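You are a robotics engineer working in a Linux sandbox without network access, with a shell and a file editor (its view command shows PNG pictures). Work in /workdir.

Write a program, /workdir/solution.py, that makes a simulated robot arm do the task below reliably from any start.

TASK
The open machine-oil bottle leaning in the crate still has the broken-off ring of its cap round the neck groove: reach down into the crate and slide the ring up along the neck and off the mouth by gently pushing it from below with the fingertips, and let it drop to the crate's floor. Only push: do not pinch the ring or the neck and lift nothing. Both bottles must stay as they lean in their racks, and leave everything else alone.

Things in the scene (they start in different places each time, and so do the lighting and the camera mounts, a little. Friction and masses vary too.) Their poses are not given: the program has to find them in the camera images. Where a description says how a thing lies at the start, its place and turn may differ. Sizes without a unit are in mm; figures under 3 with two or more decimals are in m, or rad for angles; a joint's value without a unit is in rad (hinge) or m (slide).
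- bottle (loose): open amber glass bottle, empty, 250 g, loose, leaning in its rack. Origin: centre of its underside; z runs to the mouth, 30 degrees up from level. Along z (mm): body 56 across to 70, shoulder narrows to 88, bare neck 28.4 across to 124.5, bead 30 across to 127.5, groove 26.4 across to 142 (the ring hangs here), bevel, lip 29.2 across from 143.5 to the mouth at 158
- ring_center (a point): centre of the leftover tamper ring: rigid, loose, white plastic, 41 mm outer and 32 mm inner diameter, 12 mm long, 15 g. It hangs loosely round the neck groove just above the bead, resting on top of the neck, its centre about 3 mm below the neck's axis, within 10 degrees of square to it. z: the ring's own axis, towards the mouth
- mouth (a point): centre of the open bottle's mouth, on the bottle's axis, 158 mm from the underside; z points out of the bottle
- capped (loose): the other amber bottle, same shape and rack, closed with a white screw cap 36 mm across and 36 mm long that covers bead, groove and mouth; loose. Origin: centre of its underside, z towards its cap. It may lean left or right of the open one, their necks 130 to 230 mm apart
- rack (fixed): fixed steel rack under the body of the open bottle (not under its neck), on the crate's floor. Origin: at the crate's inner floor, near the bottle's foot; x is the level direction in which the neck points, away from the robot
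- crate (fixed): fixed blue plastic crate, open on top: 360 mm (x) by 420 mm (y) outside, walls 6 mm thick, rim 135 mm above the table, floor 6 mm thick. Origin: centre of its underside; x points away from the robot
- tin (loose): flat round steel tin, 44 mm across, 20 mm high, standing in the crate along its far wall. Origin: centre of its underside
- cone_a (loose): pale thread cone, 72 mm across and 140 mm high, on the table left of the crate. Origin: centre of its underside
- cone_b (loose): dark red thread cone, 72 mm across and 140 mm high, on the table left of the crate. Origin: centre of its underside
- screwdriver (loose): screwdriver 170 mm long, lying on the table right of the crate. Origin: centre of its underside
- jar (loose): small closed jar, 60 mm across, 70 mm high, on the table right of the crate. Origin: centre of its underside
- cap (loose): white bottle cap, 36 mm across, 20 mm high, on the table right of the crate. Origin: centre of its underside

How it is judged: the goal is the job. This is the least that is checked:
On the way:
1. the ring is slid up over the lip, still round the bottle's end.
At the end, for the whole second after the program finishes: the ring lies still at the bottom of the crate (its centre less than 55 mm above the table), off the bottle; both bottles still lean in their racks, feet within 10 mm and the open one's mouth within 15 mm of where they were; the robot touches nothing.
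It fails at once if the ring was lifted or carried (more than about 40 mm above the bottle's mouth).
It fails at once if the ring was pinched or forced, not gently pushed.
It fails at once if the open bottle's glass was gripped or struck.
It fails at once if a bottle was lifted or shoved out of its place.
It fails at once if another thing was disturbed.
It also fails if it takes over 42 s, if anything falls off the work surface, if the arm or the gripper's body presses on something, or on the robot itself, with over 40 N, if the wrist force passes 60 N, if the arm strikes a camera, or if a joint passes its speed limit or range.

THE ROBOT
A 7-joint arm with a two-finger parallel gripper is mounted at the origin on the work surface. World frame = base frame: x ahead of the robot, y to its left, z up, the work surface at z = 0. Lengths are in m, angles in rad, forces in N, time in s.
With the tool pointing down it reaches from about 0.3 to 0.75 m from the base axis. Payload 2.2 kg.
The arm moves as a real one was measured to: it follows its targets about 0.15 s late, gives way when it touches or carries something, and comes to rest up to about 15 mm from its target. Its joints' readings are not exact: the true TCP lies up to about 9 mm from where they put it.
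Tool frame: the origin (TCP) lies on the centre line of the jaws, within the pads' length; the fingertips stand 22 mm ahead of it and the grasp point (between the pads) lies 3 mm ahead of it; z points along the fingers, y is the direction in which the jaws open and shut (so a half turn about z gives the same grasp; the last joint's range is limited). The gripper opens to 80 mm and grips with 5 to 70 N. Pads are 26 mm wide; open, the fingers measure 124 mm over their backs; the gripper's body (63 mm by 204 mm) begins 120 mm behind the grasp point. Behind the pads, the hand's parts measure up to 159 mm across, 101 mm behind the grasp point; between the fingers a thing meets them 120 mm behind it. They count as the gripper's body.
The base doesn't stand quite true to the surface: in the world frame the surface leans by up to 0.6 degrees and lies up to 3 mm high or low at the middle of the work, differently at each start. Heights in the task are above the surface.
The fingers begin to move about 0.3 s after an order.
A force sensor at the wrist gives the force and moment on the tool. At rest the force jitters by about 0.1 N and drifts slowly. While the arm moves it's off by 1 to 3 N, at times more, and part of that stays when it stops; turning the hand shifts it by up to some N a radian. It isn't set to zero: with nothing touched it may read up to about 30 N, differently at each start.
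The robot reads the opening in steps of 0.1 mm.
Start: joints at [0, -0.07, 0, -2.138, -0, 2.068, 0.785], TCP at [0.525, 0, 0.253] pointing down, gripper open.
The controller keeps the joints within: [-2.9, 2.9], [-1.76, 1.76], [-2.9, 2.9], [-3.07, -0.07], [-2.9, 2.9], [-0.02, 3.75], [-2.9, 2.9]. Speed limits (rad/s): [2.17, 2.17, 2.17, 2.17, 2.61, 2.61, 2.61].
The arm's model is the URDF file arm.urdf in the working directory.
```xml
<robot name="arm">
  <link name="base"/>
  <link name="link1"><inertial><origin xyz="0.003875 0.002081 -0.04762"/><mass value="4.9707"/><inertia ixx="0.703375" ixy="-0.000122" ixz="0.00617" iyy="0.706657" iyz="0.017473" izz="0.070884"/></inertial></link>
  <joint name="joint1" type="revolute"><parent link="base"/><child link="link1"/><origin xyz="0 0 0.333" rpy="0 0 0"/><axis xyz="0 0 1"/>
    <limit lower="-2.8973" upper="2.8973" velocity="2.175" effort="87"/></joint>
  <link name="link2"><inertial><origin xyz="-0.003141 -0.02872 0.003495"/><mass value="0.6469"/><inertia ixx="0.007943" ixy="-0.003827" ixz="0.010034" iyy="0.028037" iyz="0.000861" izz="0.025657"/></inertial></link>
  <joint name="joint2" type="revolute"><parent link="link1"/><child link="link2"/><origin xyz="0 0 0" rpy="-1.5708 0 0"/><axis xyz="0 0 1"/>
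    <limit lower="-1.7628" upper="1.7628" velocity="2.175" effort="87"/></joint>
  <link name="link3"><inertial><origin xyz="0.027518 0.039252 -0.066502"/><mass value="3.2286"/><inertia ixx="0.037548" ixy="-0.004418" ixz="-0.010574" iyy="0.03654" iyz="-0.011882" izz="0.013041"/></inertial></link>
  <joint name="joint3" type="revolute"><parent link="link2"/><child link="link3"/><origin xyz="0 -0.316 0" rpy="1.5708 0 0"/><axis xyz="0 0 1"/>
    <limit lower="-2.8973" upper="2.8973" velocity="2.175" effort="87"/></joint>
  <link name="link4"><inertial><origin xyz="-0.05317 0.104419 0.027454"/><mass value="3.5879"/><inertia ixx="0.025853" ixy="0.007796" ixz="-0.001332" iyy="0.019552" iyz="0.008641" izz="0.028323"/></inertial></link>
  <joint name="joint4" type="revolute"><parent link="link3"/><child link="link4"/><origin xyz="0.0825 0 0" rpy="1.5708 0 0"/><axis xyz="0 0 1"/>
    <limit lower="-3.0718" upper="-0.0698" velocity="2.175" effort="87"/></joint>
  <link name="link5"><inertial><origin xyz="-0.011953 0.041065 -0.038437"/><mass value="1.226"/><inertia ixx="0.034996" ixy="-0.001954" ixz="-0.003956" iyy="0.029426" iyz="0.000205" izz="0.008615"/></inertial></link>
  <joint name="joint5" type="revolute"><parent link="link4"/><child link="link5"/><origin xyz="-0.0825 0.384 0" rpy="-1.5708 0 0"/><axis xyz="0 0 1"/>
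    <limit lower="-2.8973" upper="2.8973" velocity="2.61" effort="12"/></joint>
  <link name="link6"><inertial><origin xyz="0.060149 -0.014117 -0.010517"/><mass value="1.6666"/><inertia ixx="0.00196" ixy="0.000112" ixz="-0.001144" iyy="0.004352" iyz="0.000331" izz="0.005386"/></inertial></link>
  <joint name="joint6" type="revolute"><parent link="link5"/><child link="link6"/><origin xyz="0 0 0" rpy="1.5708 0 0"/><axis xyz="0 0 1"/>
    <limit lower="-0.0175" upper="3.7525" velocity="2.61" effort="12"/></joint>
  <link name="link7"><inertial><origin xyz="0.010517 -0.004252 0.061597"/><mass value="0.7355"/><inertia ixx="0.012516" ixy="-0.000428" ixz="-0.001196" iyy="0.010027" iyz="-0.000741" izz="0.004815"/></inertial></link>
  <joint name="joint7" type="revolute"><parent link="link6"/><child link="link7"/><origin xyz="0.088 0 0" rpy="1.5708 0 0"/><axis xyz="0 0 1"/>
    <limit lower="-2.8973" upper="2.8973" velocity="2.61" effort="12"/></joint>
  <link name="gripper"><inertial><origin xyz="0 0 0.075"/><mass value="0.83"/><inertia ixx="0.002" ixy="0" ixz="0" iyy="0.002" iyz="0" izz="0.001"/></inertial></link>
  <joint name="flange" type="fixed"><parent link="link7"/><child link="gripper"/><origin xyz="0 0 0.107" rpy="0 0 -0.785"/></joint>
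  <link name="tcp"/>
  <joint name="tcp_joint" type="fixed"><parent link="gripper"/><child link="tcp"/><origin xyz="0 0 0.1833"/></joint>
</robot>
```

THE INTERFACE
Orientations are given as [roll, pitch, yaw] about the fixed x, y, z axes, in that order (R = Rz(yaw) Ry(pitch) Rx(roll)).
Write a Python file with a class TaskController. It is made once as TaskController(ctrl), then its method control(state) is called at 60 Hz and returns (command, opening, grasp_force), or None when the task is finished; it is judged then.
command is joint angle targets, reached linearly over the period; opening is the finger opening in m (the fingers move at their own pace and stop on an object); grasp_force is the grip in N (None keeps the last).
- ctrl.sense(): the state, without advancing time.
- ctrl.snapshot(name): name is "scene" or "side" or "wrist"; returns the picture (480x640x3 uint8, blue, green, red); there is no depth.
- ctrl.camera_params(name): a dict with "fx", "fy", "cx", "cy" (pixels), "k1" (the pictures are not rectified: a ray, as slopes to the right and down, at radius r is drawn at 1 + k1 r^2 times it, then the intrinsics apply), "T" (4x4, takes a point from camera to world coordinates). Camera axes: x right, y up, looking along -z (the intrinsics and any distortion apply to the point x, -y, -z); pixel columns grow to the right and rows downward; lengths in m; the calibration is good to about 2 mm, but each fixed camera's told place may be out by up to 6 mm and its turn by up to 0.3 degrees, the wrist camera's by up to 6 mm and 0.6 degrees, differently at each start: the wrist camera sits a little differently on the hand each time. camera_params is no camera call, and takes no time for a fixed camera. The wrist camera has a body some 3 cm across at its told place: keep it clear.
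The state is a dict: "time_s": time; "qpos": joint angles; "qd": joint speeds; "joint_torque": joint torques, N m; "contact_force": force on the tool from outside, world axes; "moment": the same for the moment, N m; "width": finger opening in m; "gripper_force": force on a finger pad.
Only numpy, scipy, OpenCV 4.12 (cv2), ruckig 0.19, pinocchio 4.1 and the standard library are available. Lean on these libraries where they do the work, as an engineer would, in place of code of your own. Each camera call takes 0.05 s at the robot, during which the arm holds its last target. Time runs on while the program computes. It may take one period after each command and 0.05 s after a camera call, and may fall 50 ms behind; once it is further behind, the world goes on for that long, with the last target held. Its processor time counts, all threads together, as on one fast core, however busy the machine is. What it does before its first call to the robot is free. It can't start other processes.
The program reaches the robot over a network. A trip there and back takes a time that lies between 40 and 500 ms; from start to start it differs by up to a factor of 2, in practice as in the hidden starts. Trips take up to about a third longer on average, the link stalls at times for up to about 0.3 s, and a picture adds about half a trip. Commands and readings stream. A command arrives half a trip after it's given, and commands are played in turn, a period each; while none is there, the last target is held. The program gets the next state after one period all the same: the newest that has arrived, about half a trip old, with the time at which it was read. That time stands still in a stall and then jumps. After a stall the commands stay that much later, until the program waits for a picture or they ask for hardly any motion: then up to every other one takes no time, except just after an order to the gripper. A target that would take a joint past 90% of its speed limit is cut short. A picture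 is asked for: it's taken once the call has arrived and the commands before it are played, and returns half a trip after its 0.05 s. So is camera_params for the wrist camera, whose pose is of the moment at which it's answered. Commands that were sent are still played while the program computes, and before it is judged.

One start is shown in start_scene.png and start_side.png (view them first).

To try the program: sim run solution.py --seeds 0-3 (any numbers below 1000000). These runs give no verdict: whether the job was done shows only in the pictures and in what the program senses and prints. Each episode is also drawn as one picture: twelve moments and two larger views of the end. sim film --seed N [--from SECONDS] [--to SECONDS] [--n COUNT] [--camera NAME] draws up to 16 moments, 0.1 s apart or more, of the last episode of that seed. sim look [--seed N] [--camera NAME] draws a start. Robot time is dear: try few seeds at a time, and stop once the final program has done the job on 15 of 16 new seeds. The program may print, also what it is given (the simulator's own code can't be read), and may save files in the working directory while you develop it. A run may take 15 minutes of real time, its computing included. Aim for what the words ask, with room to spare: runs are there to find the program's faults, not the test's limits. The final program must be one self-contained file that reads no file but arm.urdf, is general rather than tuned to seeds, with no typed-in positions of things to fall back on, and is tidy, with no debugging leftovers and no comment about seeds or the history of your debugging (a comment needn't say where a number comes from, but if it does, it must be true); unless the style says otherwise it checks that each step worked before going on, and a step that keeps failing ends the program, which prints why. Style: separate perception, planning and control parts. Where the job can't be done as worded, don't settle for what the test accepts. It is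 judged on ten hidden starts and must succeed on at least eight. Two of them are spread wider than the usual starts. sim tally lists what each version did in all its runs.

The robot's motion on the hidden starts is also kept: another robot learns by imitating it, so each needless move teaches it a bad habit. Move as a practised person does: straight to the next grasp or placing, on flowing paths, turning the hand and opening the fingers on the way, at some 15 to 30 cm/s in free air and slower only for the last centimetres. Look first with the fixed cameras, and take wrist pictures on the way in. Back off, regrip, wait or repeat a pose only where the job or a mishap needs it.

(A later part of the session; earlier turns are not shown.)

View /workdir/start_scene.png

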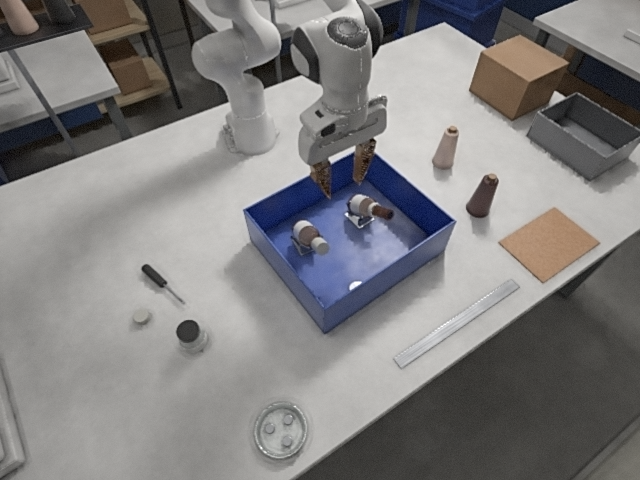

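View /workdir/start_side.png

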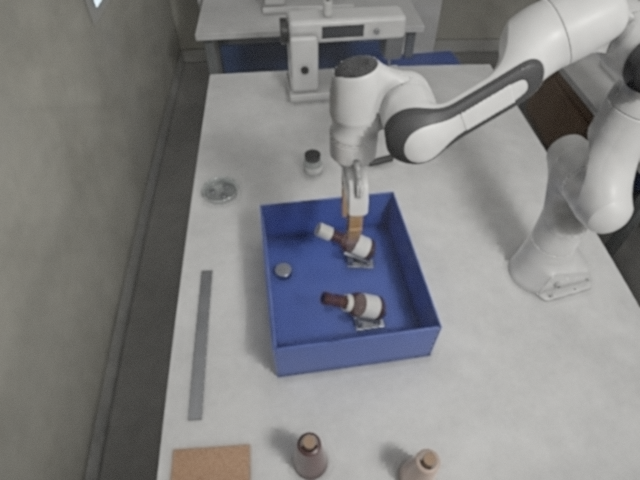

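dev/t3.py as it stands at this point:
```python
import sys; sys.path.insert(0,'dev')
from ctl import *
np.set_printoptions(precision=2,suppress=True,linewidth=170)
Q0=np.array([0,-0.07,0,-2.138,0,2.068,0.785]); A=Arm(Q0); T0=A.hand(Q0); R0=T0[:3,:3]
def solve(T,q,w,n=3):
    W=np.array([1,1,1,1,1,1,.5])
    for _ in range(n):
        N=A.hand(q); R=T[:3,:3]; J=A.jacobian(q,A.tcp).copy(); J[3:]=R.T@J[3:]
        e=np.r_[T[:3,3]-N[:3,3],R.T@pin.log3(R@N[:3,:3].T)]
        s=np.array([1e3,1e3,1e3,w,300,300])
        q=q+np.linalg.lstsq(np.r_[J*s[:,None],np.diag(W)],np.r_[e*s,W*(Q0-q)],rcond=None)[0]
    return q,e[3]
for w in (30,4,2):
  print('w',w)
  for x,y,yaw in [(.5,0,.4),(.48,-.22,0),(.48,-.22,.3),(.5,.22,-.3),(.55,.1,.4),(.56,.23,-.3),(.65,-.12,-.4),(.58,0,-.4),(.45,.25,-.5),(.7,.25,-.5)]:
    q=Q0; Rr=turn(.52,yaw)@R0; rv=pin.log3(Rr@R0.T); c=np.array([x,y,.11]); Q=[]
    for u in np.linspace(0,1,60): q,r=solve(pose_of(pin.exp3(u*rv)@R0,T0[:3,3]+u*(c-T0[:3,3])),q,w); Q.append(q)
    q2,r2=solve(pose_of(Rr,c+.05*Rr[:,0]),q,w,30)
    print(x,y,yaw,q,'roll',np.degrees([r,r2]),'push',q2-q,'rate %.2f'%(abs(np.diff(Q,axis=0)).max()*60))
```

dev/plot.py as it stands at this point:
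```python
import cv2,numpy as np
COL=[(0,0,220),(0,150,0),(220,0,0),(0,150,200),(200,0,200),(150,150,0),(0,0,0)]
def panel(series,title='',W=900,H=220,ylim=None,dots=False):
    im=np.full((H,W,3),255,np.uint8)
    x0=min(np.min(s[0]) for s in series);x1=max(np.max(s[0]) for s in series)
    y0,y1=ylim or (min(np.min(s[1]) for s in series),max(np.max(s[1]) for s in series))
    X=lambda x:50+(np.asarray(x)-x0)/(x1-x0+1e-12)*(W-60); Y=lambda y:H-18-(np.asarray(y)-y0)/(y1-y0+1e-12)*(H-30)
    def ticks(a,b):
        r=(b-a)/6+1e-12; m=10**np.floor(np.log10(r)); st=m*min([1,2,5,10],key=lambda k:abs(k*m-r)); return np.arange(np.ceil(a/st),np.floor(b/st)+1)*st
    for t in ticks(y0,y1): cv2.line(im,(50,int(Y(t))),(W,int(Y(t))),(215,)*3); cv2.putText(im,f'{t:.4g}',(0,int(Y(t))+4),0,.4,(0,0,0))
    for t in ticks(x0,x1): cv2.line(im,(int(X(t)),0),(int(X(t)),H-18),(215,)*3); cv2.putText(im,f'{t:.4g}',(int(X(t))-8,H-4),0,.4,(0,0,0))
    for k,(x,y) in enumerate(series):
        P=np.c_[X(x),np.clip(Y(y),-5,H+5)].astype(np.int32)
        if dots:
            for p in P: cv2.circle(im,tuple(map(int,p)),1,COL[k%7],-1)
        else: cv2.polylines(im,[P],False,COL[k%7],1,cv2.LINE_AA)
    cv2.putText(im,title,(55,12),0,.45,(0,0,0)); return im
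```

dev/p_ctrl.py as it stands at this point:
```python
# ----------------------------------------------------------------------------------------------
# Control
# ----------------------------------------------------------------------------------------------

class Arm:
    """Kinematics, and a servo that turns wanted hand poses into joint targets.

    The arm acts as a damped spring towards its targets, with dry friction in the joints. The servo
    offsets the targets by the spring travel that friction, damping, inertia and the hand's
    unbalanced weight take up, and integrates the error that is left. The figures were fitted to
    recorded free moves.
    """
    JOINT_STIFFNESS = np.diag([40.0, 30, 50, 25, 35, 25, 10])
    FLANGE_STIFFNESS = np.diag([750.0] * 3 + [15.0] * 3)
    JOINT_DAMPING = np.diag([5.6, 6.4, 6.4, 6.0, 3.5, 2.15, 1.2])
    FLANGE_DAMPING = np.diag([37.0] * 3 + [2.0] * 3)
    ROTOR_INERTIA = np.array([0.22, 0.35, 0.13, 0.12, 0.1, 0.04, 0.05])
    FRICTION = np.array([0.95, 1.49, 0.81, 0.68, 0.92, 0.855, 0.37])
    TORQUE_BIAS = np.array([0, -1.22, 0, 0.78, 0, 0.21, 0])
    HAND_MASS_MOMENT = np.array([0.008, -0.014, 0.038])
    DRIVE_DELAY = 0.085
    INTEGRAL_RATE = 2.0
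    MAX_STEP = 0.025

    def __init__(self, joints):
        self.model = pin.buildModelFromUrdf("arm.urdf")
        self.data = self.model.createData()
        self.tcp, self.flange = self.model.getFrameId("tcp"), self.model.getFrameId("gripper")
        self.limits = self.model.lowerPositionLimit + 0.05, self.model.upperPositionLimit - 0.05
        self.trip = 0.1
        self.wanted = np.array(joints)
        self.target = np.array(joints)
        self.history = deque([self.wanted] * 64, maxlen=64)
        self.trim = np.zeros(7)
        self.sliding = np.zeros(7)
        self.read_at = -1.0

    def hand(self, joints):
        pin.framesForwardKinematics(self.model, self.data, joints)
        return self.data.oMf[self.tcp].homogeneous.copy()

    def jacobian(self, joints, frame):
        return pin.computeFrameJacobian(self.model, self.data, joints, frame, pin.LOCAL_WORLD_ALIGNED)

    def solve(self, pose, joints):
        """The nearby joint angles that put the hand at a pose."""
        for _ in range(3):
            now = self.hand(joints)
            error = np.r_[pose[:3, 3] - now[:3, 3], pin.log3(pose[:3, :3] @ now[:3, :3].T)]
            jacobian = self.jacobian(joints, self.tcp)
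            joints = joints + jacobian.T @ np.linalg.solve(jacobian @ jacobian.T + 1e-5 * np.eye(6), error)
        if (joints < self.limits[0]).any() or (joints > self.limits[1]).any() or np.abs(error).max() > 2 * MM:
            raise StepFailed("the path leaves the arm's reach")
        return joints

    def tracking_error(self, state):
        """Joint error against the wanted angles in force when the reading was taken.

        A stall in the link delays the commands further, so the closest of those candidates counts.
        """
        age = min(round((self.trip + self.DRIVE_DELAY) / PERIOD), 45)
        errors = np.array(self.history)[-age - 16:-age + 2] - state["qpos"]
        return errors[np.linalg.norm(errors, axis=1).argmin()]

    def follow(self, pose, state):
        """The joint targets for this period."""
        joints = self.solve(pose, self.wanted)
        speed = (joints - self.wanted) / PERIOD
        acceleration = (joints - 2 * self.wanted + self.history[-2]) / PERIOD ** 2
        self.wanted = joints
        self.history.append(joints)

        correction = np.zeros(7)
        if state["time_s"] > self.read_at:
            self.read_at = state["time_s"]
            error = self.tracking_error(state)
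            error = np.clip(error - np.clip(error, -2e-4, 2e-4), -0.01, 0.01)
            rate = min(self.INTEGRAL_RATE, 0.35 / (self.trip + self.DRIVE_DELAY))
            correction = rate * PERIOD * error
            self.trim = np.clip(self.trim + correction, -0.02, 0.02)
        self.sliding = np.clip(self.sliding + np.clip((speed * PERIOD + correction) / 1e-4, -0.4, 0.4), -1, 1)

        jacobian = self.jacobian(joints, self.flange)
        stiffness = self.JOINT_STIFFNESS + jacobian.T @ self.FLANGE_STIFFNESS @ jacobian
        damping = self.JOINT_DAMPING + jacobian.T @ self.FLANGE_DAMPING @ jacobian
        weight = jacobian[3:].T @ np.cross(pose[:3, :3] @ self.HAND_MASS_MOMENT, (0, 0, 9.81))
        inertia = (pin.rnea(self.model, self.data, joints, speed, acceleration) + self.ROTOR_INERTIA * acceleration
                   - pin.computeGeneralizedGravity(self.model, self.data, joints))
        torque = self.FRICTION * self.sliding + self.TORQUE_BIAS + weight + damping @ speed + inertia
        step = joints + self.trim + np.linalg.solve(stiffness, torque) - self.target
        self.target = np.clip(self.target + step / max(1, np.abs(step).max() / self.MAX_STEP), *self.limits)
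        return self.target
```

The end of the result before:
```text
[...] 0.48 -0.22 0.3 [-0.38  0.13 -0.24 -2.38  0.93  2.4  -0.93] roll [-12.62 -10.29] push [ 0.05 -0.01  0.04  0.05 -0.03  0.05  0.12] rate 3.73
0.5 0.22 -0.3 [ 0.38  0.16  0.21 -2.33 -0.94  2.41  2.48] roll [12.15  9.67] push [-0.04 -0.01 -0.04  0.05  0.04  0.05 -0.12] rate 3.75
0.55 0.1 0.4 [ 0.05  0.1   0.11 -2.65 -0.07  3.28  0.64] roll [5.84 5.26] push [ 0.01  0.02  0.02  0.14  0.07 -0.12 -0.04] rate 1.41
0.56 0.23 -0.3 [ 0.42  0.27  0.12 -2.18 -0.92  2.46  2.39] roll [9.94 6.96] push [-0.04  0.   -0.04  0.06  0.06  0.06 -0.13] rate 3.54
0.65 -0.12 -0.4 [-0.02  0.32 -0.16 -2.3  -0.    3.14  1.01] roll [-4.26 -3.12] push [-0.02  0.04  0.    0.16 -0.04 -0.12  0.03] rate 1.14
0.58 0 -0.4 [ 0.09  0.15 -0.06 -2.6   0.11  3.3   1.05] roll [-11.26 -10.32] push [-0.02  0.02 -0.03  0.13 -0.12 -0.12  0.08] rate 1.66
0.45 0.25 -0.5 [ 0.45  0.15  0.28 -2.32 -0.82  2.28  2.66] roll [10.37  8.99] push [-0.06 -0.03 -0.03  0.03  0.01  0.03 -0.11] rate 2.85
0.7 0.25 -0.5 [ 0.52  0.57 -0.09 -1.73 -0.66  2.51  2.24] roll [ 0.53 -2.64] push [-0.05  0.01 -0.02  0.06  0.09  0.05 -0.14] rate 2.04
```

```bash
cd /workdir; cat > dev/p_plan.py <<'E'
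# ----------------------------------------------------------------------------------------------
# Planning
# ----------------------------------------------------------------------------------------------
# A stance places the hand in the bottle frame: (x, z) of the fingertips' leading corner and the
# fingers' slant from square to the axis (positive: the tips trail). The neck is round, so the hand
# may roll about it; that spare freedom keeps the wrist clear of its singular, stretched posture.

SQUARE = np.radians(4)           # the ring hangs about this far from square, its top leading
ENTRY_OPENING = 42 * MM
PUSH_OPENING = 33.6 * MM         # clears the bead, yet is well inside the ring's outer diameter
HOVER = (121 * MM, 42 * MM, SQUARE)
ASTRIDE = (121 * MM, -12 * MM, SQUARE)
RING_OFF = (MOUTH + 7 * MM, -4 * MM, SQUARE)
CLEAR = (MOUTH + 7 * MM, 60 * MM, SQUARE)
FLIP = np.diag([1.0, -1, -1])
LEADING_CORNER = np.array([PAD_HALF_WIDTH, 0, TIP_AHEAD])


class Kinematics:
    def __init__(self):
        self.model = pin.buildModelFromUrdf("arm.urdf")
        self.data = self.model.createData()
        self.tcp, self.flange = self.model.getFrameId("tcp"), self.model.getFrameId("gripper")
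        self.limits = self.model.lowerPositionLimit + 0.05, self.model.upperPositionLimit - 0.05

    def hand(self, joints):
        pin.framesForwardKinematics(self.model, self.data, joints)
        return self.data.oMf[self.tcp].homogeneous.copy()

    def jacobian(self, joints, frame):
        return pin.computeFrameJacobian(self.model, self.data, joints, frame, pin.LOCAL_WORLD_ALIGNED)


def rolled(bottle_pose, roll):
    return bottle_pose @ pose_of(pin.rpy.rpyToMatrix(roll, 0.0, 0.0), (0, 0, 0))


def placement_of(hand, bottle_pose):
    """The hand's roll about the neck, and its corner position and angles in the frame so rolled."""
    across = -bottle_pose[:3, :3].T @ hand[:3, 1]
    roll = np.arctan2(across[2], across[1])
    local = np.linalg.inv(rolled(bottle_pose, roll)) @ hand
    return roll, np.r_[moved(local, LEADING_CORNER), pin.rpy.matrixToRpy(local[:3, :3] @ FLIP)]


def placement_for(stance):
    x, z, slant = stance
    return np.array([x, 0, z, 0, slant, 0])


def solve_path(kinematics, joints, bottle_pose, roll, placements):
    """Joint angles that take the hand through the placements, with the roll as an eighth, stiffer joint."""
    ease = np.array([1, 1, 1, 1, 1, 1, 1.5, 0.14])
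    axis = bottle_pose[:3, 0]
    path = []
    for placement in placements:
        rotation = pin.rpy.rpyToMatrix(placement[3:]) @ FLIP
        local = pose_of(rotation, placement[:3] - rotation @ LEADING_CORNER)
        for _ in range(2):
            goal, now = rolled(bottle_pose, roll) @ local, kinematics.hand(joints)
            error = np.r_[goal[:3, 3] - now[:3, 3], pin.log3(goal[:3, :3] @ now[:3, :3].T)]
            about_neck = np.r_[pin.skew(axis) @ (goal[:3, 3] - bottle_pose[:3, 3]), axis]
            jacobian = np.c_[kinematics.jacobian(joints, kinematics.tcp), -about_neck] * ease
            step = ease * (jacobian.T @ np.linalg.solve(jacobian @ jacobian.T + 1e-6 * np.eye(6), error))
            joints, roll = joints + step[:7], roll + step[7]
        path.append(joints)
    path = np.array(path)
    if (path < kinematics.limits[0]).any() or (path > kinematics.limits[1]).any() or np.abs(error).max() > 2 * MM:
        raise StepFailed("the path leaves the arm's reach")
    return path


def plan_stroke(kinematics, joints, bottle, legs):
    """Joint angles, one row a period, through legs of (seconds, stance), from rest to rest."""
    roll, start = placement_of(kinematics.hand(joints), bottle.pose)
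    times = np.cumsum([0] + [seconds for seconds, _ in legs])
    keys = [start] + [placement_for(stance) for _, stance in legs]
    curve = PchipInterpolator(np.r_[-1, times, times[-1] + 1], [start, *keys, keys[-1]])
    return solve_path(kinematics, joints, bottle.pose, roll, curve(np.arange(PERIOD, times[-1] + PERIOD, PERIOD)))


def plan_transit(kinematics, joints, bottle, stance):
    """A sweep in joint space that comes down on a stance from above."""
    hand = kinematics.hand(joints)
    roll, start = placement_of(hand, bottle.pose)
    end = placement_for(stance)
    above = end + np.r_[bottle.pose[2, :3] * 50 * MM, 0, 0, 0]
    path = solve_path(kinematics, joints, bottle.pose, roll,
                      np.r_[np.linspace(start, above, 40), np.linspace(above, end, 8)])
    via, goal = path[39], path[-1]
    distance = np.linalg.norm(kinematics.hand(goal)[:3, 3] - hand[:3, 3])
    seconds = max(0.45 + distance / 0.24, 1.3 * np.abs(goal - joints).max())
    t = np.linspace(0, 1, round(seconds / PERIOD) + 1)[1:, None]
    s = t ** 3 * (10 - 15 * t + 6 * t ** 2)
    via = (via + goal) / 2 - (goal - joints) / 4 + (via - goal)
    return (1 - s) ** 2 * joints + 2 * s * (1 - s) * via + s ** 2 * goal


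E
python3 - <<'E'
s=open('dev/p_ctrl.py').read()
s=s.replace('''class Arm:
    """Kinematics, and a servo that turns wanted hand poses into joint targets.''','''class Servo:
    """Turns wanted joint angles into the targets that make the arm reach them.''')
a=s.index('    def __init__'); b=s.index('        self.trip = 0.1')
s=s[:a]+'''    def __init__(self, kinematics, joints, trip):
        self.kinematics = kinematics
'''+s[b:].replace('self.trip = 0.1','self.delay = trip + self.DRIVE_DELAY')
a=s.index('    def hand('); b=s.index('    def tracking_error')
s=s[:a]+s[b:]
s=s.replace('(self.trip + self.DRIVE_DELAY)','self.delay').replace('def follow(self, pose, state)','def follow(self, joints, state)').replace('        joints = self.solve(pose, self.wanted)\n','        arm = self.kinematics\n')
s=s.replace('self.jacobian(joints, self.flange)','arm.jacobian(joints, arm.flange)').replace('self.model','arm.model').replace('self.data','arm.data').replace('self.limits','arm.limits').replace('pose[:3, :3] @','arm.hand(joints)[:3, :3] @')
open('dev/p_ctrl.py','w').write(s)
s=open('dev/p_plan.py').read()
s=s.replace("    via = (via + goal) / 2 - (goal - joints) / 4 + (via - goal)\n","").replace("    via, goal = path[39], path[-1]\n","    goal = path[-1]\n    via = path[39] + (joints - goal) / 4\n")
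open('dev/p_plan.py','w').write(s)
E
cat dev/p_head.py dev/p_perc.py dev/p_plan.py dev/p_ctrl.py > dev/lib.py
cat > dev/t3.py <<'E'
import sys; sys.path.insert(0,'dev')
from lib import *
np.set_printoptions(precision=2,suppress=True,linewidth=190)
Q0=np.array([0,-0.07,0,-2.138,0,2.068,0.785]); K=Kinematics()
for x,y,yaw in [(.5,0,.4),(.5,0,.1),(.48,-.22,0),(.48,-.22,.3),(.5,.22,-.3),(.55,.1,.4),(.56,.23,-.3),(.65,-.12,-.4),(.58,0,-.4),(.45,.25,-.5),(.7,.25,-.5),(.45,0,.2),(.45,0,.35),(.45,0,.6)]:
    b=Bottle(np.r_[x,y,.111,LEAN,yaw,.1335,0,0,0,0])
    try:
        P=plan_transit(K,Q0,b,HOVER); P2=plan_stroke(K,P[-1],b,[(.9,ASTRIDE)]); P3=plan_stroke(K,P2[-1],b,[(2.5,RING_OFF)])
    except StepFailed as e: print(x,y,yaw,e); continue
    X=np.array([moved(K.hand(q),np.array([0,0,.022])) for q in P])
    print(x,y,yaw,P[-1],'T %.2f v %.2f zmin %.3f zmax %.3f'%(len(P)/60,np.linalg.norm(np.diff(X,axis=0),axis=1).max()*60,X[:,2].min(),X[:,2].max()),'roll',np.degrees([placement_of(K.hand(p[-1]),b.pose)[0] for p in (P,P2,P3)]),'push',P3[-1]-P3[0],'rate',np.array([abs(np.diff(p,axis=0)).max()*60 for p in (P,P2,P3)]))
E
python3 dev/t3.py
```

```text
0.5 0 0.4 [ 0.   -0.35 -0.04 -2.95 -0.11  3.09  0.51] T 1.32 v 0.17 zmin 0.138 zmax 0.231 roll [-11.14 -10.76 -10.57] push [ 0.01 -0.02  0.03  0.1   0.   -0.12  0.03] rate [1.46 0.43 0.07]
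0.5 0 0.1 [ 0.   -0.35 -0.01 -2.92 -0.02  3.02  0.71] T 1.25 v 0.18 zmin 0.138 zmax 0.231 roll [-2.69 -2.62 -2.58] push [ 0.   -0.01  0.01  0.11 -0.   -0.12  0.01] rate [1.44 0.41 0.07]
0.48 -0.22 0 [-0.02 -0.27 -0.49 -2.77  0.35  2.93 -0.06] T 1.52 v 0.32 zmin 0.138 zmax 0.231 roll [-1.29 -2.98 -2.39] push [-0.05 -0.01  0.02  0.06 -0.31 -0.07  0.29] rate [1.07 1.14 0.2 ]
0.48 -0.22 0.3 [ 0.06 -0.29 -0.59 -2.79  0.33  2.97 -0.33] T 1.53 v 0.32 zmin 0.138 zmax 0.231 roll [ -9.67  -9.74 -10.14] push [-0.09 -0.04  0.1   0.01 -0.41  0.    0.41] rate [1.38 1.52 0.26]
0.5 0.22 -0.3 [-0.09 -0.22  0.57 -2.73 -0.43  2.98  1.94] T 1.50 v 0.30 zmin 0.138 zmax 0.231 roll [ 9.92  9.96 10.32] push [-0.02 -0.04  0.    0.02  0.34  0.   -0.34] rate [1.46 1.43 0.21]
0.55 0.1 0.4 [-0.04 -0.17  0.19 -2.75 -0.35  3.05  0.94] T 1.28 v 0.19 zmin 0.138 zmax 0.231 roll [-9.96 -7.18 -8.42] push [ 0.02 -0.01  0.04  0.1   0.11 -0.11 -0.05] rate [1.45 0.37 0.07]
0.56 0.23 -0.3 [ 0.01 -0.03  0.39 -2.54 -0.67  2.93  2.07] T 1.67 v 0.28 zmin 0.138 zmax 0.231 roll [10.31 10.32 10.43] push [-0.06 -0.01  0.05  0.04  0.24 -0.03 -0.26] rate [1.45 0.63 0.16]
0.65 -0.12 -0.4 [-0.07  0.1  -0.09 -2.41  0.44  2.97  0.56] T 1.17 v 0.28 zmin 0.138 zmax 0.231 roll [10.07  9.34  9.82] push [ 0.01  0.01 -0.05  0.11 -0.08 -0.11  0.06] rate [1.48 0.29 0.07]
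0.58 0 -0.4 [-0.01 -0.11  0.03 -2.71  0.09  3.08  1.06] T 1.32 v 0.13 zmin 0.138 zmax 0.231 roll [11.37 11.13 10.91] push [-0.02 -0.01 -0.01  0.1   0.01 -0.11 -0.03] rate [1.47 0.34 0.07]
0.45 0.25 -0.5 [-0.12 -0.37  0.8  -2.83 -0.27  3.    2.16] T 1.78 v 0.34 zmin 0.137 zmax 0.231 roll [15.64 15.37 15.63] push [ 0.19  0.05 -0.27  0.03  0.06 -0.06 -0.16] rate [1.48 1.23 0.16]
0.7 0.25 -0.5 [ 0.31  0.31  0.06 -2.11 -0.62  2.89  2.12] T 1.73 v 0.36 zmin 0.137 zmax 0.231 roll [16.5  16.54 16.57] push [-0.09 -0.    0.07  0.07  0.11 -0.06 -0.16] rate [1.5  0.26 0.1 ]
0.45 0 0.2 the path leaves the arm's reach
0.45 0 0.35 the path leaves the arm's reach
0.45 0 0.6 the path leaves the arm's reach
```

```bash
cd /workdir; cat > dev/p_task.py <<'E'
# ----------------------------------------------------------------------------------------------
# The task
# ----------------------------------------------------------------------------------------------

class TaskController:
    def __init__(self, ctrl):
        self.ctrl = ctrl
        self.kinematics = Kinematics()
        self.state = ctrl.sense()
        self.opening = 0.08
        self.steps = self.job()

    def control(self, state):
        self.state = state
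        try:
            target = next(self.steps)
        except StopIteration:
            return None
        except StepFailed as failure:
            print("Stopped:", failure)
            return None
        return target, self.opening, 5.0

    def picture(self, name, lens, mount=None):
        image = self.ctrl.snapshot(name)
        self.state = self.ctrl.sense()
        hand = self.kinematics.hand(self.state["qpos"])
        return View(image, lens, lens["T"] if mount is None else hand @ mount, hand, self.state["width"])

    def move(self, path):
        for joints in path:
            yield self.servo.follow(joints, self.state)

    def settle(self):
        yield from self.move([self.servo.wanted] * round(self.servo.delay / PERIOD))

    def stroke(self, legs):
        yield from self.move(plan_stroke(self.kinematics, self.servo.wanted, self.bottle, legs))

    def job(self):
        views = [self.picture(name, self.ctrl.camera_params(name)) for name in ("scene", "side")]
        asked = self.state["time_s"]
        self.lens = self.ctrl.camera_params("wrist")
        trip = self.ctrl.sense()["time_s"] - asked
        wrist = self.picture("wrist", self.lens)
        self.mount = calibrate_mount(wrist)
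        self.bottle, score = find_open_bottle(views + [replace(wrist, pose=wrist.hand @ self.mount)])
        print("trip", trip, "coarse", self.bottle.values.round(4), score)
        self.servo = Servo(self.kinematics, self.state["qpos"], trip)
        self.opening = ENTRY_OPENING
        yield from self.move(plan_transit(self.kinematics, self.servo.wanted, self.bottle, HOVER))
        yield from self.settle()
        view = self.picture("wrist", self.lens, self.mount)
        guess, score = register([view], self.bottle, 25 * MM)
        self.bottle, glass, ring = fit_bottle([view], guess, 6 * MM, (7, 4, 2.5))
        print("hover", self.bottle.values.round(4), score, glass, ring)
        if self.bottle.ring_rear < 0.12 or glass < 0.6:
            return
        yield from self.stroke([(0.9, ASTRIDE)])
        yield from self.settle()
        view = self.picture("wrist", self.lens, self.mount)
        self.bottle, glass, ring = fit_bottle([view], self.bottle, 2 * MM, (4, 2.5))
        print("astride", self.bottle.values.round(4), glass, ring, placement_of(view.hand, self.bottle.pose))
        self.opening = PUSH_OPENING
        yield from self.stroke([(0.7, (125 * MM, -12 * MM, SQUARE)), (2.2, RING_OFF)])
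        yield from self.settle()
        self.picture("wrist", self.lens, self.mount)
        yield from self.stroke([(0.8, CLEAR)])
        yield from self.settle()
        self.picture("wrist", self.lens, self.mount)
E
cat > dev/p_log.py <<'E'


import pickle as _pk, time as _t
_Base = TaskController
class TaskController(_Base):
    def __init__(s, ctrl):
        s._views=[]; s._log=[]; super().__init__(ctrl)
    def picture(s,*a,**k):
        v=super().picture(*a,**k); s._views.append(dict(name=a[0],image=v.image,lens=v.lens,pose=v.pose,hand=v.hand,opening=v.opening,state=dict(s.state),guess=getattr(getattr(s,'bottle',None),'values',None))); return v
    def control(s,st):
        r=super().control(st)
        if r is None:
            n=f"/workdir/data/run_{_t.time():.3f}.pkl"; print(n); _pk.dump(dict(views=s._views,log=s._log),open(n,"wb"))
        else: s._log.append((dict(st),r,s.servo.wanted.copy(),s.bottle.values.copy(),s.servo.delay))
        return r
E
cat > dev/build.sh <<'E'
cd /workdir; cat dev/p_head.py dev/p_perc.py dev/p_plan.py dev/p_ctrl.py dev/p_task.py > solution.py; cat solution.py dev/p_log.py > dev/logged.py; cp solution.py dev/lib.py; cp solution.py dev/perc.py
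E
sh dev/build.sh; sim run dev/logged.py --seeds 0-2
```

```text
seed 0: ran (9.74 s, 0.33 s of it while the program computed)
  peaks (forces smoothed over 0.04 s; joint_speed as a share of its limit): {'wrist_N': 1.55, 'joint_speed': 0.52}
  printed:
    trip 0.08330000000000004 coarse [ 0.5093 -0.2268  0.1143  0.5236 -0.2094  0.1335  0.     -0.0023  0.
      0.    ] 0.45432973
    hover [ 5.152e-01 -2.297e-01  1.116e-01  5.675e-01 -1.678e-01  1.323e-01
      2.000e-04 -2.800e-03 -1.175e-01  2.000e-04] 0.67066985 0.9485294117647058 0.8591549295774648
    astride [ 5.117e-01 -2.305e-01  1.101e-01  5.588e-01 -1.641e-01  1.349e-01
      1.000e-04 -2.500e-03 -2.012e-01 -1.940e-02] 0.875 0.4807692307692308 (np.float64(0.016058827002127914), array([ 0.12496047,  0.00143748, -0.0129616 ,  0.        ,  0.06006126,
           -0.00353719]))
    /workdir/data/run_1799219343.366.pkl
seed 1: ran (9.13 s, 0.38 s of it while the program computed)
  peaks (forces smoothed over 0.04 s; joint_speed as a share of its limit): {'wrist_N': 1.28, 'joint_speed': 0.56}
  printed:
    trip 0.050000000000000044 coarse [ 0.5462 -0.1104  0.113   0.5236  0.2094  0.1335  0.     -0.0023  0.
      0.    ] 0.46597728
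    hover [ 5.466e-01 -1.135e-01  1.119e-01  5.367e-01  2.544e-01  1.332e-01
      2.000e-04 -4.800e-03 -1.470e-02 -1.510e-02] 0.5565898 0.9416058394160584 0.7721518987341772
    astride [ 5.450e-01 -1.136e-01  1.120e-01  5.394e-01  2.585e-01  1.332e-01
     -3.000e-04 -3.200e-03 -6.580e-02 -9.800e-03] 0.9538461538461539 0.6666666666666666 (np.float64(-0.2459920416511837), array([ 0.1229872 , -0.00012605, -0.01233303,  0.        ,  0.07209983,
           -0.00442114]))
    /workdir/data/run_1799219342.150.pkl
seed 2: ran (9.33 s, 0.33 s of it while the program computed)
  peaks (forces smoothed over 0.04 s; joint_speed as a share of its limit): {'wrist_N': 1.61, 'joint_speed': 0.46}
  printed:
    trip 0.06670000000000004 coarse [ 0.5275 -0.21    0.1152  0.5236 -0.4189  0.1335  0.     -0.0023  0.
      0.    ] 0.5531761
    hover [ 0.5211 -0.2156  0.1066  0.5546 -0.3873  0.1337  0.     -0.0024 -0.031
      0.0115] 0.6059992 0.9624060150375939 0.7160493827160493
    astride [ 5.188e-01 -2.148e-01  1.059e-01  5.468e-01 -3.828e-01  1.356e-01
      1.000e-04 -2.500e-03  2.820e-02  3.590e-02] 0.9658119658119658 0.3333333333333333 (np.float64(0.108470750756011), array([ 1.24050877e-01, -1.16367094e-04, -1.26870645e-02,  0.00000000e+00,
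            6.08513052e-02, -2.62617828e-03]))
    /workdir/data/run_1799219343.416.pkl
seed 0 drawn, picture: /workdir/pics/film_24_0.png
seed 1 drawn, picture: /workdir/pics/film_24_1.png
seed 2 drawn, picture: /workdir/pics/film_24_2.png
3 run
```

View /workdir/pics/film_24_0.png

```bash
cd /workdir; cat > dev/rv.py <<'E'
import sys; sys.path.insert(0,'dev')
from lib import *; from plot import panel
import pickle,glob
np.set_printoptions(precision=2,suppress=True,linewidth=190)
K=Kinematics()
def runs(n=None):
    fs=sorted(glob.glob('data/run_*')); return [pickle.load(open(f,'rb')) for f in (fs[-n:] if n else fs)]
def mk(d): return View(d['image'],d['lens'],d['pose'],d['hand'],d['opening'])
def track(R):
    L=R['log']; t=np.array([l[0]['time_s'] for l in L]); n=round(L[0][4]*60)
    W=np.array([l[2] for l in L]); E=[];X=[]
    for i,l in enumerate(L):
        H=K.hand(l[0]['qpos']); B=Bottle(l[3]).pose; a=placement_of(H,B)[1]; w=placement_of(K.hand(W[max(i-n,0)]),B)[1]; E.append((a-w)[:3]*1e3); X.append(a[:3]*1e3)
    E=np.array(E);X=np.array(X); F=np.array([l[0]['contact_force'] for l in L]); F=(F-F[len(F)//3])@B[:3,:3]
    from scipy.ndimage import uniform_filter1d; F=uniform_filter1d(F,5,axis=0)
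    return np.vstack([panel([(t,E[:,j]) for j in range(3)],'err xyz',W=620,H=170,ylim=(-3,3)),panel([(t,X[:,0]-100),(t,X[:,1]*10),(t,X[:,2]),(t,[l[0]['width']*1e3 for l in L])],'x-100,10y,z,w',W=620,H=200,ylim=(-25,70)),panel([(t,F[:,j]) for j in range(3)]+[(t,[l[0]['gripper_force'] for l in L])],'F',W=620,H=170,ylim=(-3,3))])
if __name__=='__main__':
    RR=runs(int(sys.argv[1])); rows=[]; m=max(len(R['views'])-3 for R in RR)
    for R in RR:
        ims=[cv2.resize(v['image'][130:400,170:490],None,fx=1.5,fy=1.5,interpolation=cv2.INTER_CUBIC) for v in R['views'][3:] if v['name']=='wrist']
        ims+=[np.zeros_like(ims[0])]*(m-len(ims)); rows.append(np.hstack(ims))
    cv2.imwrite('pics/z.png',np.vstack(rows)); T=[track(R) for R in RR]; T+=[np.zeros_like(T[0])]*(-len(T)%3)
    cv2.imwrite('pics/y.png',np.vstack([np.hstack(T[i:i+3]) for i in range(0,len(T),3)]))
E
python3 dev/rv.py 3
```

View /workdir/pics/z.png

View /workdir/pics/y.png

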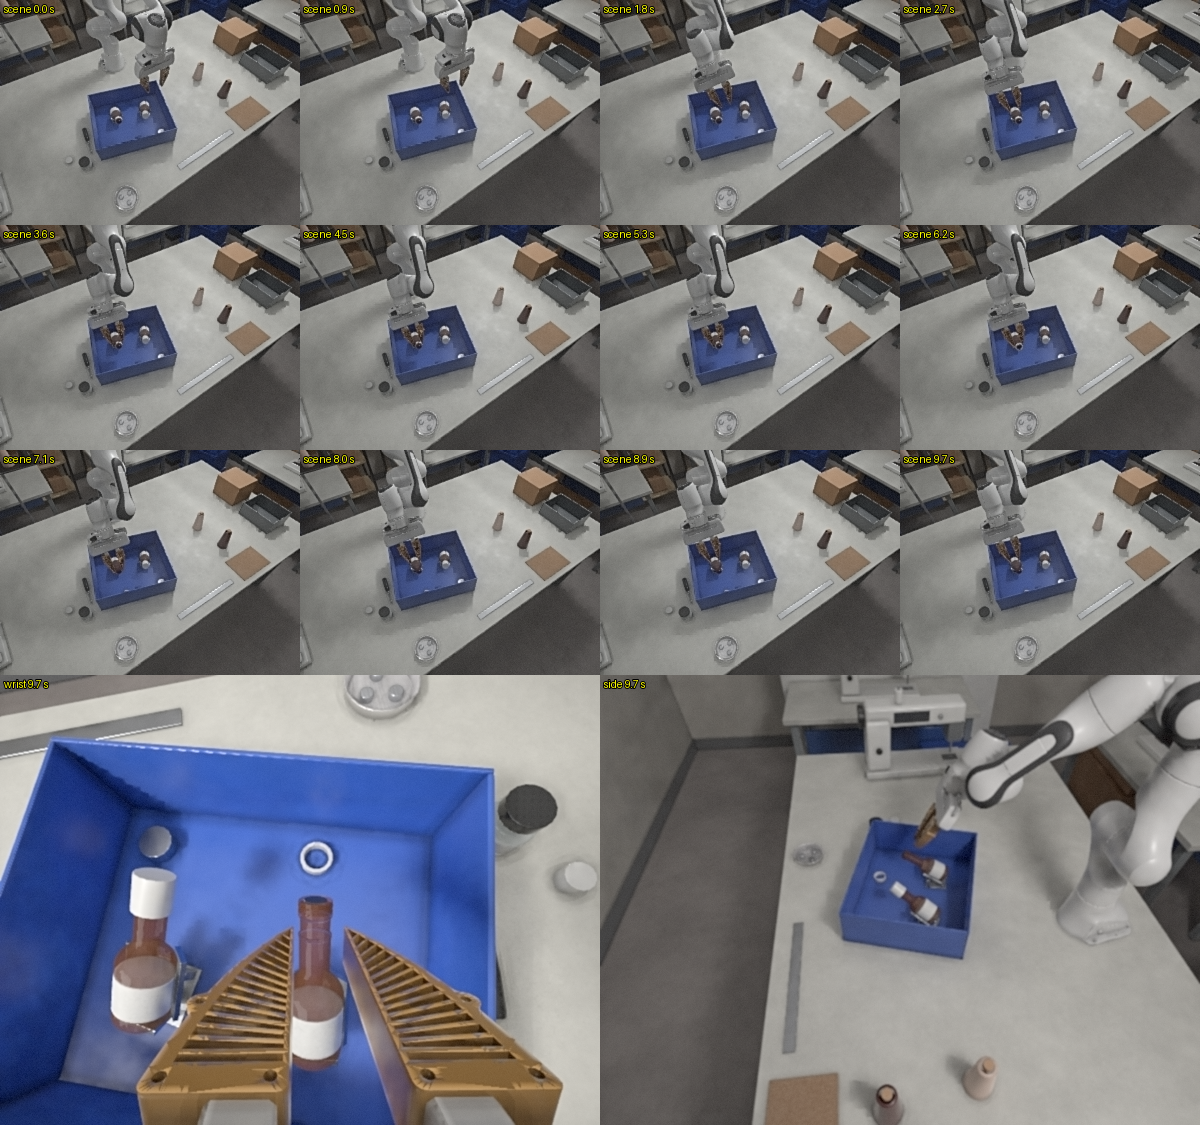

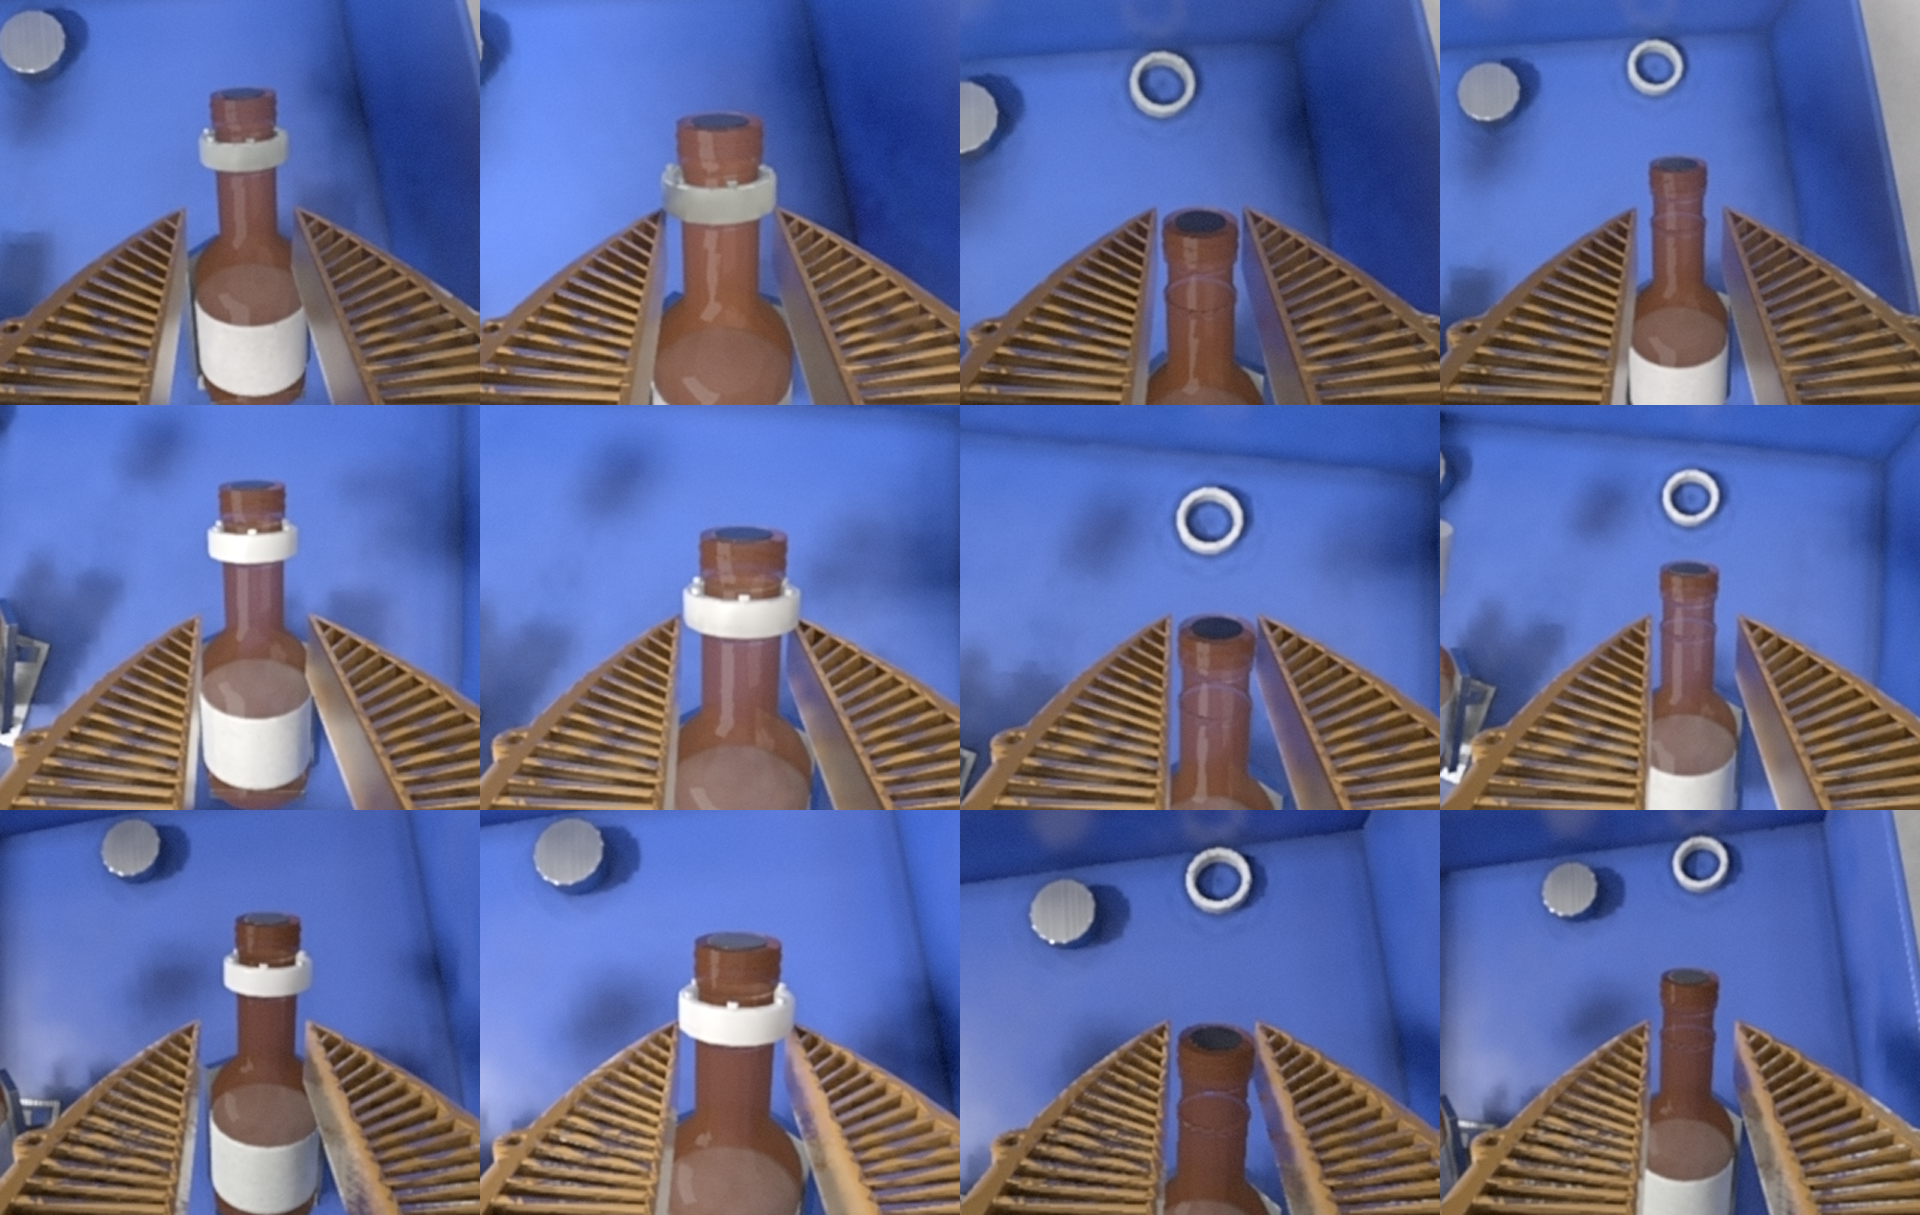

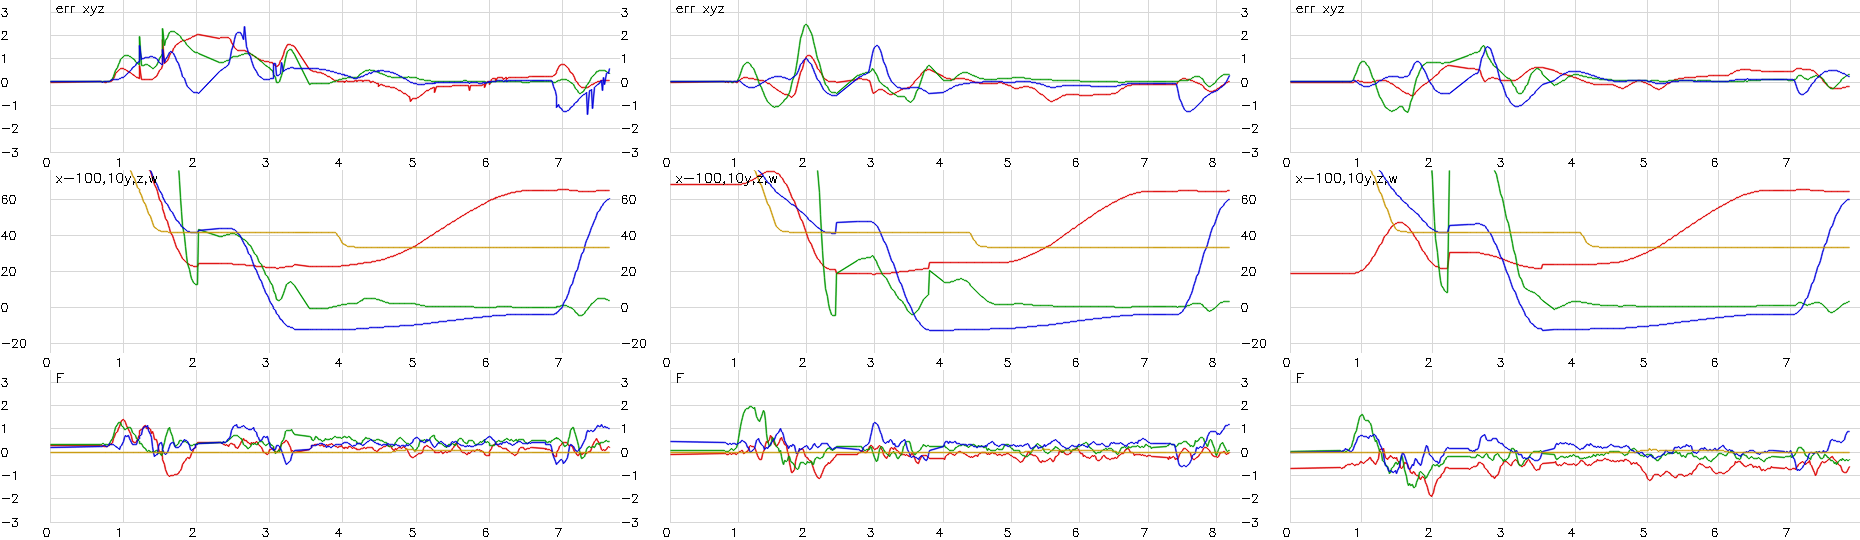

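```bash
cd /workdir; cat > dev/bundle.py <<'E'
from rv import *
import lib, t1
from scipy.sparse import lil_matrix
told=None
def finger_meas(v,mount):
    pts,tan=finger_outline(v.opening); vv=replace(v,pose=mount)
    pix,n=image_normals(vv,pts,tan); off,st=colour_steps(v.image,pix,n,3); o,c=strongest_edge(off,st@(.9,.1,-.3))
    N=len(pts)//2; cat=np.tile(np.r_[[0]*16,[1]*10,[2]*20],2); 
    return pts[c],n[c],(pix+o[:,None]*n)[c],cat[c]
E=[]
A=t1.load(); told=np.linalg.inv(A[0][2].hand)@A[0][2].pose
for V in A:
    v=V[2]; m=calibrate_mount(v); E.append(dict(m=m,f=[(v,finger_meas(v,m))],b=[]))
for R in runs():
    W=[mk(d) for d in R['views'] if d['name']=='wrist']; m=calibrate_mount(W[0]); e=dict(m=m,f=[(v,finger_meas(v,m)) for v in W[:1]+W[1:2]+W[-1:]],b=[])
    b=Bottle(R['log'][-1][3].copy()); e['bv']=b.values.copy()
    for i,v in enumerate(W[1:]):
        v=replace(v,pose=v.hand@m); g=Bottle(b.values.copy())
        if i>=2: g.values[5]=.02
        bb,_,_=fit_bottle([v],g,.003,(5,3)); M=match_outline(v,bb,2.5); e['b'].append((v,M[0],i))
    E.append(e)
names='back0 back1 back2 tipy reary rearx frontx l0 l1 lr neckr lipr mouthx fscale'.split(); NG=len(names)
def res(x,detail=False):
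    g=x[:NG]*1e-3; r=[]; k=NG; info=[]
    for e in E:
        d=x[k:k+6]; k+=6; m=pose_of(pin.exp3(np.radians(d[3:]))@told[:3,:3],told[:3,3]+d[:3]*1e-3); r+= [d/([3.5]*3+[.3]*3)]
        def L(v): return dict(v.lens,fx=v.lens['fx']*(1+g[13]),fy=v.lens['fy']*(1+g[13]))
        for v,(p,n,t,c) in e['f']:
            p=p.copy(); s=np.sign(p[:,1]); b=(.022-p[:,2])/.04
            p[:,1]+=s*np.select([c==0,c==1,c==2],[g[0]+g[1]*b+g[2]*b*b,g[3],g[4]]); p[:,0]+=(c==2)*g[5]+(c==0)*g[6]
            z=((replace(v,pose=m,lens=L(v)).project(p)-t)*n).sum(1); r.append(z/.6); info+=[(f'f{j}',z[c==j]) for j in range(3)]
        if e['b']:
            bd=x[k:k+5]; k+=5; B=Bottle(e['bv']+np.r_[bd[:3]*1e-3,np.radians(bd[3:]),np.zeros(5)]); r.append([(np.degrees(B.values[3])-30)/.5])
            for v,(p,n,t,_),i in e['b']:
                p=p.copy(); rad=np.hypot(p[:,1],p[:,2]); l0=p[:,0]<.03; l1=(p[:,0]<.07)&~l0; neck=(p[:,0]>.08)&(p[:,0]<.13); lip=p[:,0]>.14; mo=p[:,0]>.1575
                p[:,0]+=l0*g[7]+l1*g[8]+mo*g[12]; p[:,1:]*=(1+((l0|l1)*g[9]+neck*g[10]+lip*g[11])/rad)[:,None]
                z=((replace(v,pose=v.hand@m,lens=L(v)).project(moved(B.pose,p))-t)*n).sum(1); r.append(z/.6); info+=[(nm,z[mm]) for nm,mm in (('l0',l0),('l1',l1),('neck',neck),('lip',lip&~mo),('mouth',mo))]
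    r.append(x[:NG]/[3,3,3,3,3,.3,.3,5,5,1,1,1,.5,2])
    return info if detail else np.concatenate(r)
x=[np.zeros(NG)]
for e in E:
    x.append(np.r_[(e['m']-told)[:3,3]*1e3,np.degrees(pin.log3(e['m'][:3,:3]@told[:3,:3].T))])
    if e['b']: x.append(np.zeros(5))
S=least_squares(res,np.concatenate(x),loss='soft_l1',ftol=1e-5,max_nfev=25); x=S.x; sd=np.sqrt(np.diag(np.linalg.inv(S.jac.T@S.jac)))
for n,a,b in zip(names,x,sd): print(n,'%.2f +- %.2f'%(a,b))
k=NG; D=[]
for e in E:
    D.append(x[k:k+6]); print(x[k:k+6],end=' '); k+=6
    if e['b']: print(x[k:k+5],np.degrees(e['bv'][3])+x[k+3],e['bv'][2]*1e3+x[k+2],end=''); k+=5
    print()
print(np.mean(D,0),np.std(D,0)); I=res(x,True)
for nm in dict(I): z=np.concatenate([a for n,a in I if n==nm]); print(nm,len(z),'%.2f %.2f'%(np.median(z),1.48*np.median(abs(z))))
E
OMP_NUM_THREADS=1 python3 dev/bundle.py
```

```text
back0 1.74 +- 0.43
back1 9.14 +- 0.49
back2 -3.37 +- 0.40
tipy -0.04 +- 0.08
reary 0.59 +- 0.06
rearx 2.23 +- 0.36
frontx 0.03 +- 0.29
l0 3.58 +- 0.59
l1 1.87 +- 0.52
lr -0.22 +- 0.09
neckr -0.21 +- 0.03
lipr -0.05 +- 0.04
mouthx -0.01 +- 0.50
fscale -1.28 +- 1.93
[ 5.23 -2.71  7.06 -0.49  0.02  0.15] 
[ 5.45  5.09  3.81  0.02 -0.14  0.67] 
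[ 8.03 -1.71  5.86 -0.32 -0.39 -0.11] 
[ 3.53 -2.31  9.06 -0.7  -0.49 -0.15] 
[-0.22 -1.77 -0.42  0.   -0.49 -0.27] 
[ 5.15  1.58  2.66 -0.07 -1.3   1.05] 
[ 5.02 -1.4   9.95 -0.39 -0.71  0.88] 
[ 3.75  1.46  4.99 -0.03 -0.17  0.23] 
[ 5.02  2.21  7.99  0.2  -0.55 -0.29] 
[ 3.32 -0.06  3.98  0.38 -0.15  0.9 ] 
[ 7.62  3.33  3.62 -0.45 -0.66  0.45] 
[ 9.55  0.06  3.18  0.2  -0.71  0.71] 
[ 1.8  -1.75  4.45 -1.01 -0.2   0.02] 
[ 4.14 -3.27  7.44  0.1  -0.49 -0.16] 
[ 8.25  0.25  7.38 -0.29 -0.94  1.07] 
[ 0.19  3.23  5.24 -0.53  0.67 -0.56] 
[ 6.83  6.28  5.64  0.27 -0.65  0.96] [ 3.05  0.65  1.47 -1.98 -0.81] 28.924960364635425 113.46886262729993
[ 9.1  -0.95 10.31 -0.58 -1.36  1.24] [ 3.02 -1.04  1.09 -3.13 -1.52] 28.880693972586407 111.14605845574383
[11.39  0.49  8.76 -0.09 -1.62  0.8 ] [ 2.67 -1.64  1.22 -2.87 -1.71] 28.456426736920374 107.15230532592324
[ 5.43  0.42  5.84 -0.2  -0.54  0.4 ] [3.02 2.6  2.7  0.36 0.52 0.55]
f0 667 -0.05 0.77
f1 425 -0.00 0.43
f2 925 -0.00 0.38
l0 249 0.04 0.36
l1 119 -0.03 0.45
neck 410 0.07 0.41
lip 174 -0.06 0.53
mouth 297 0.12 0.67
```

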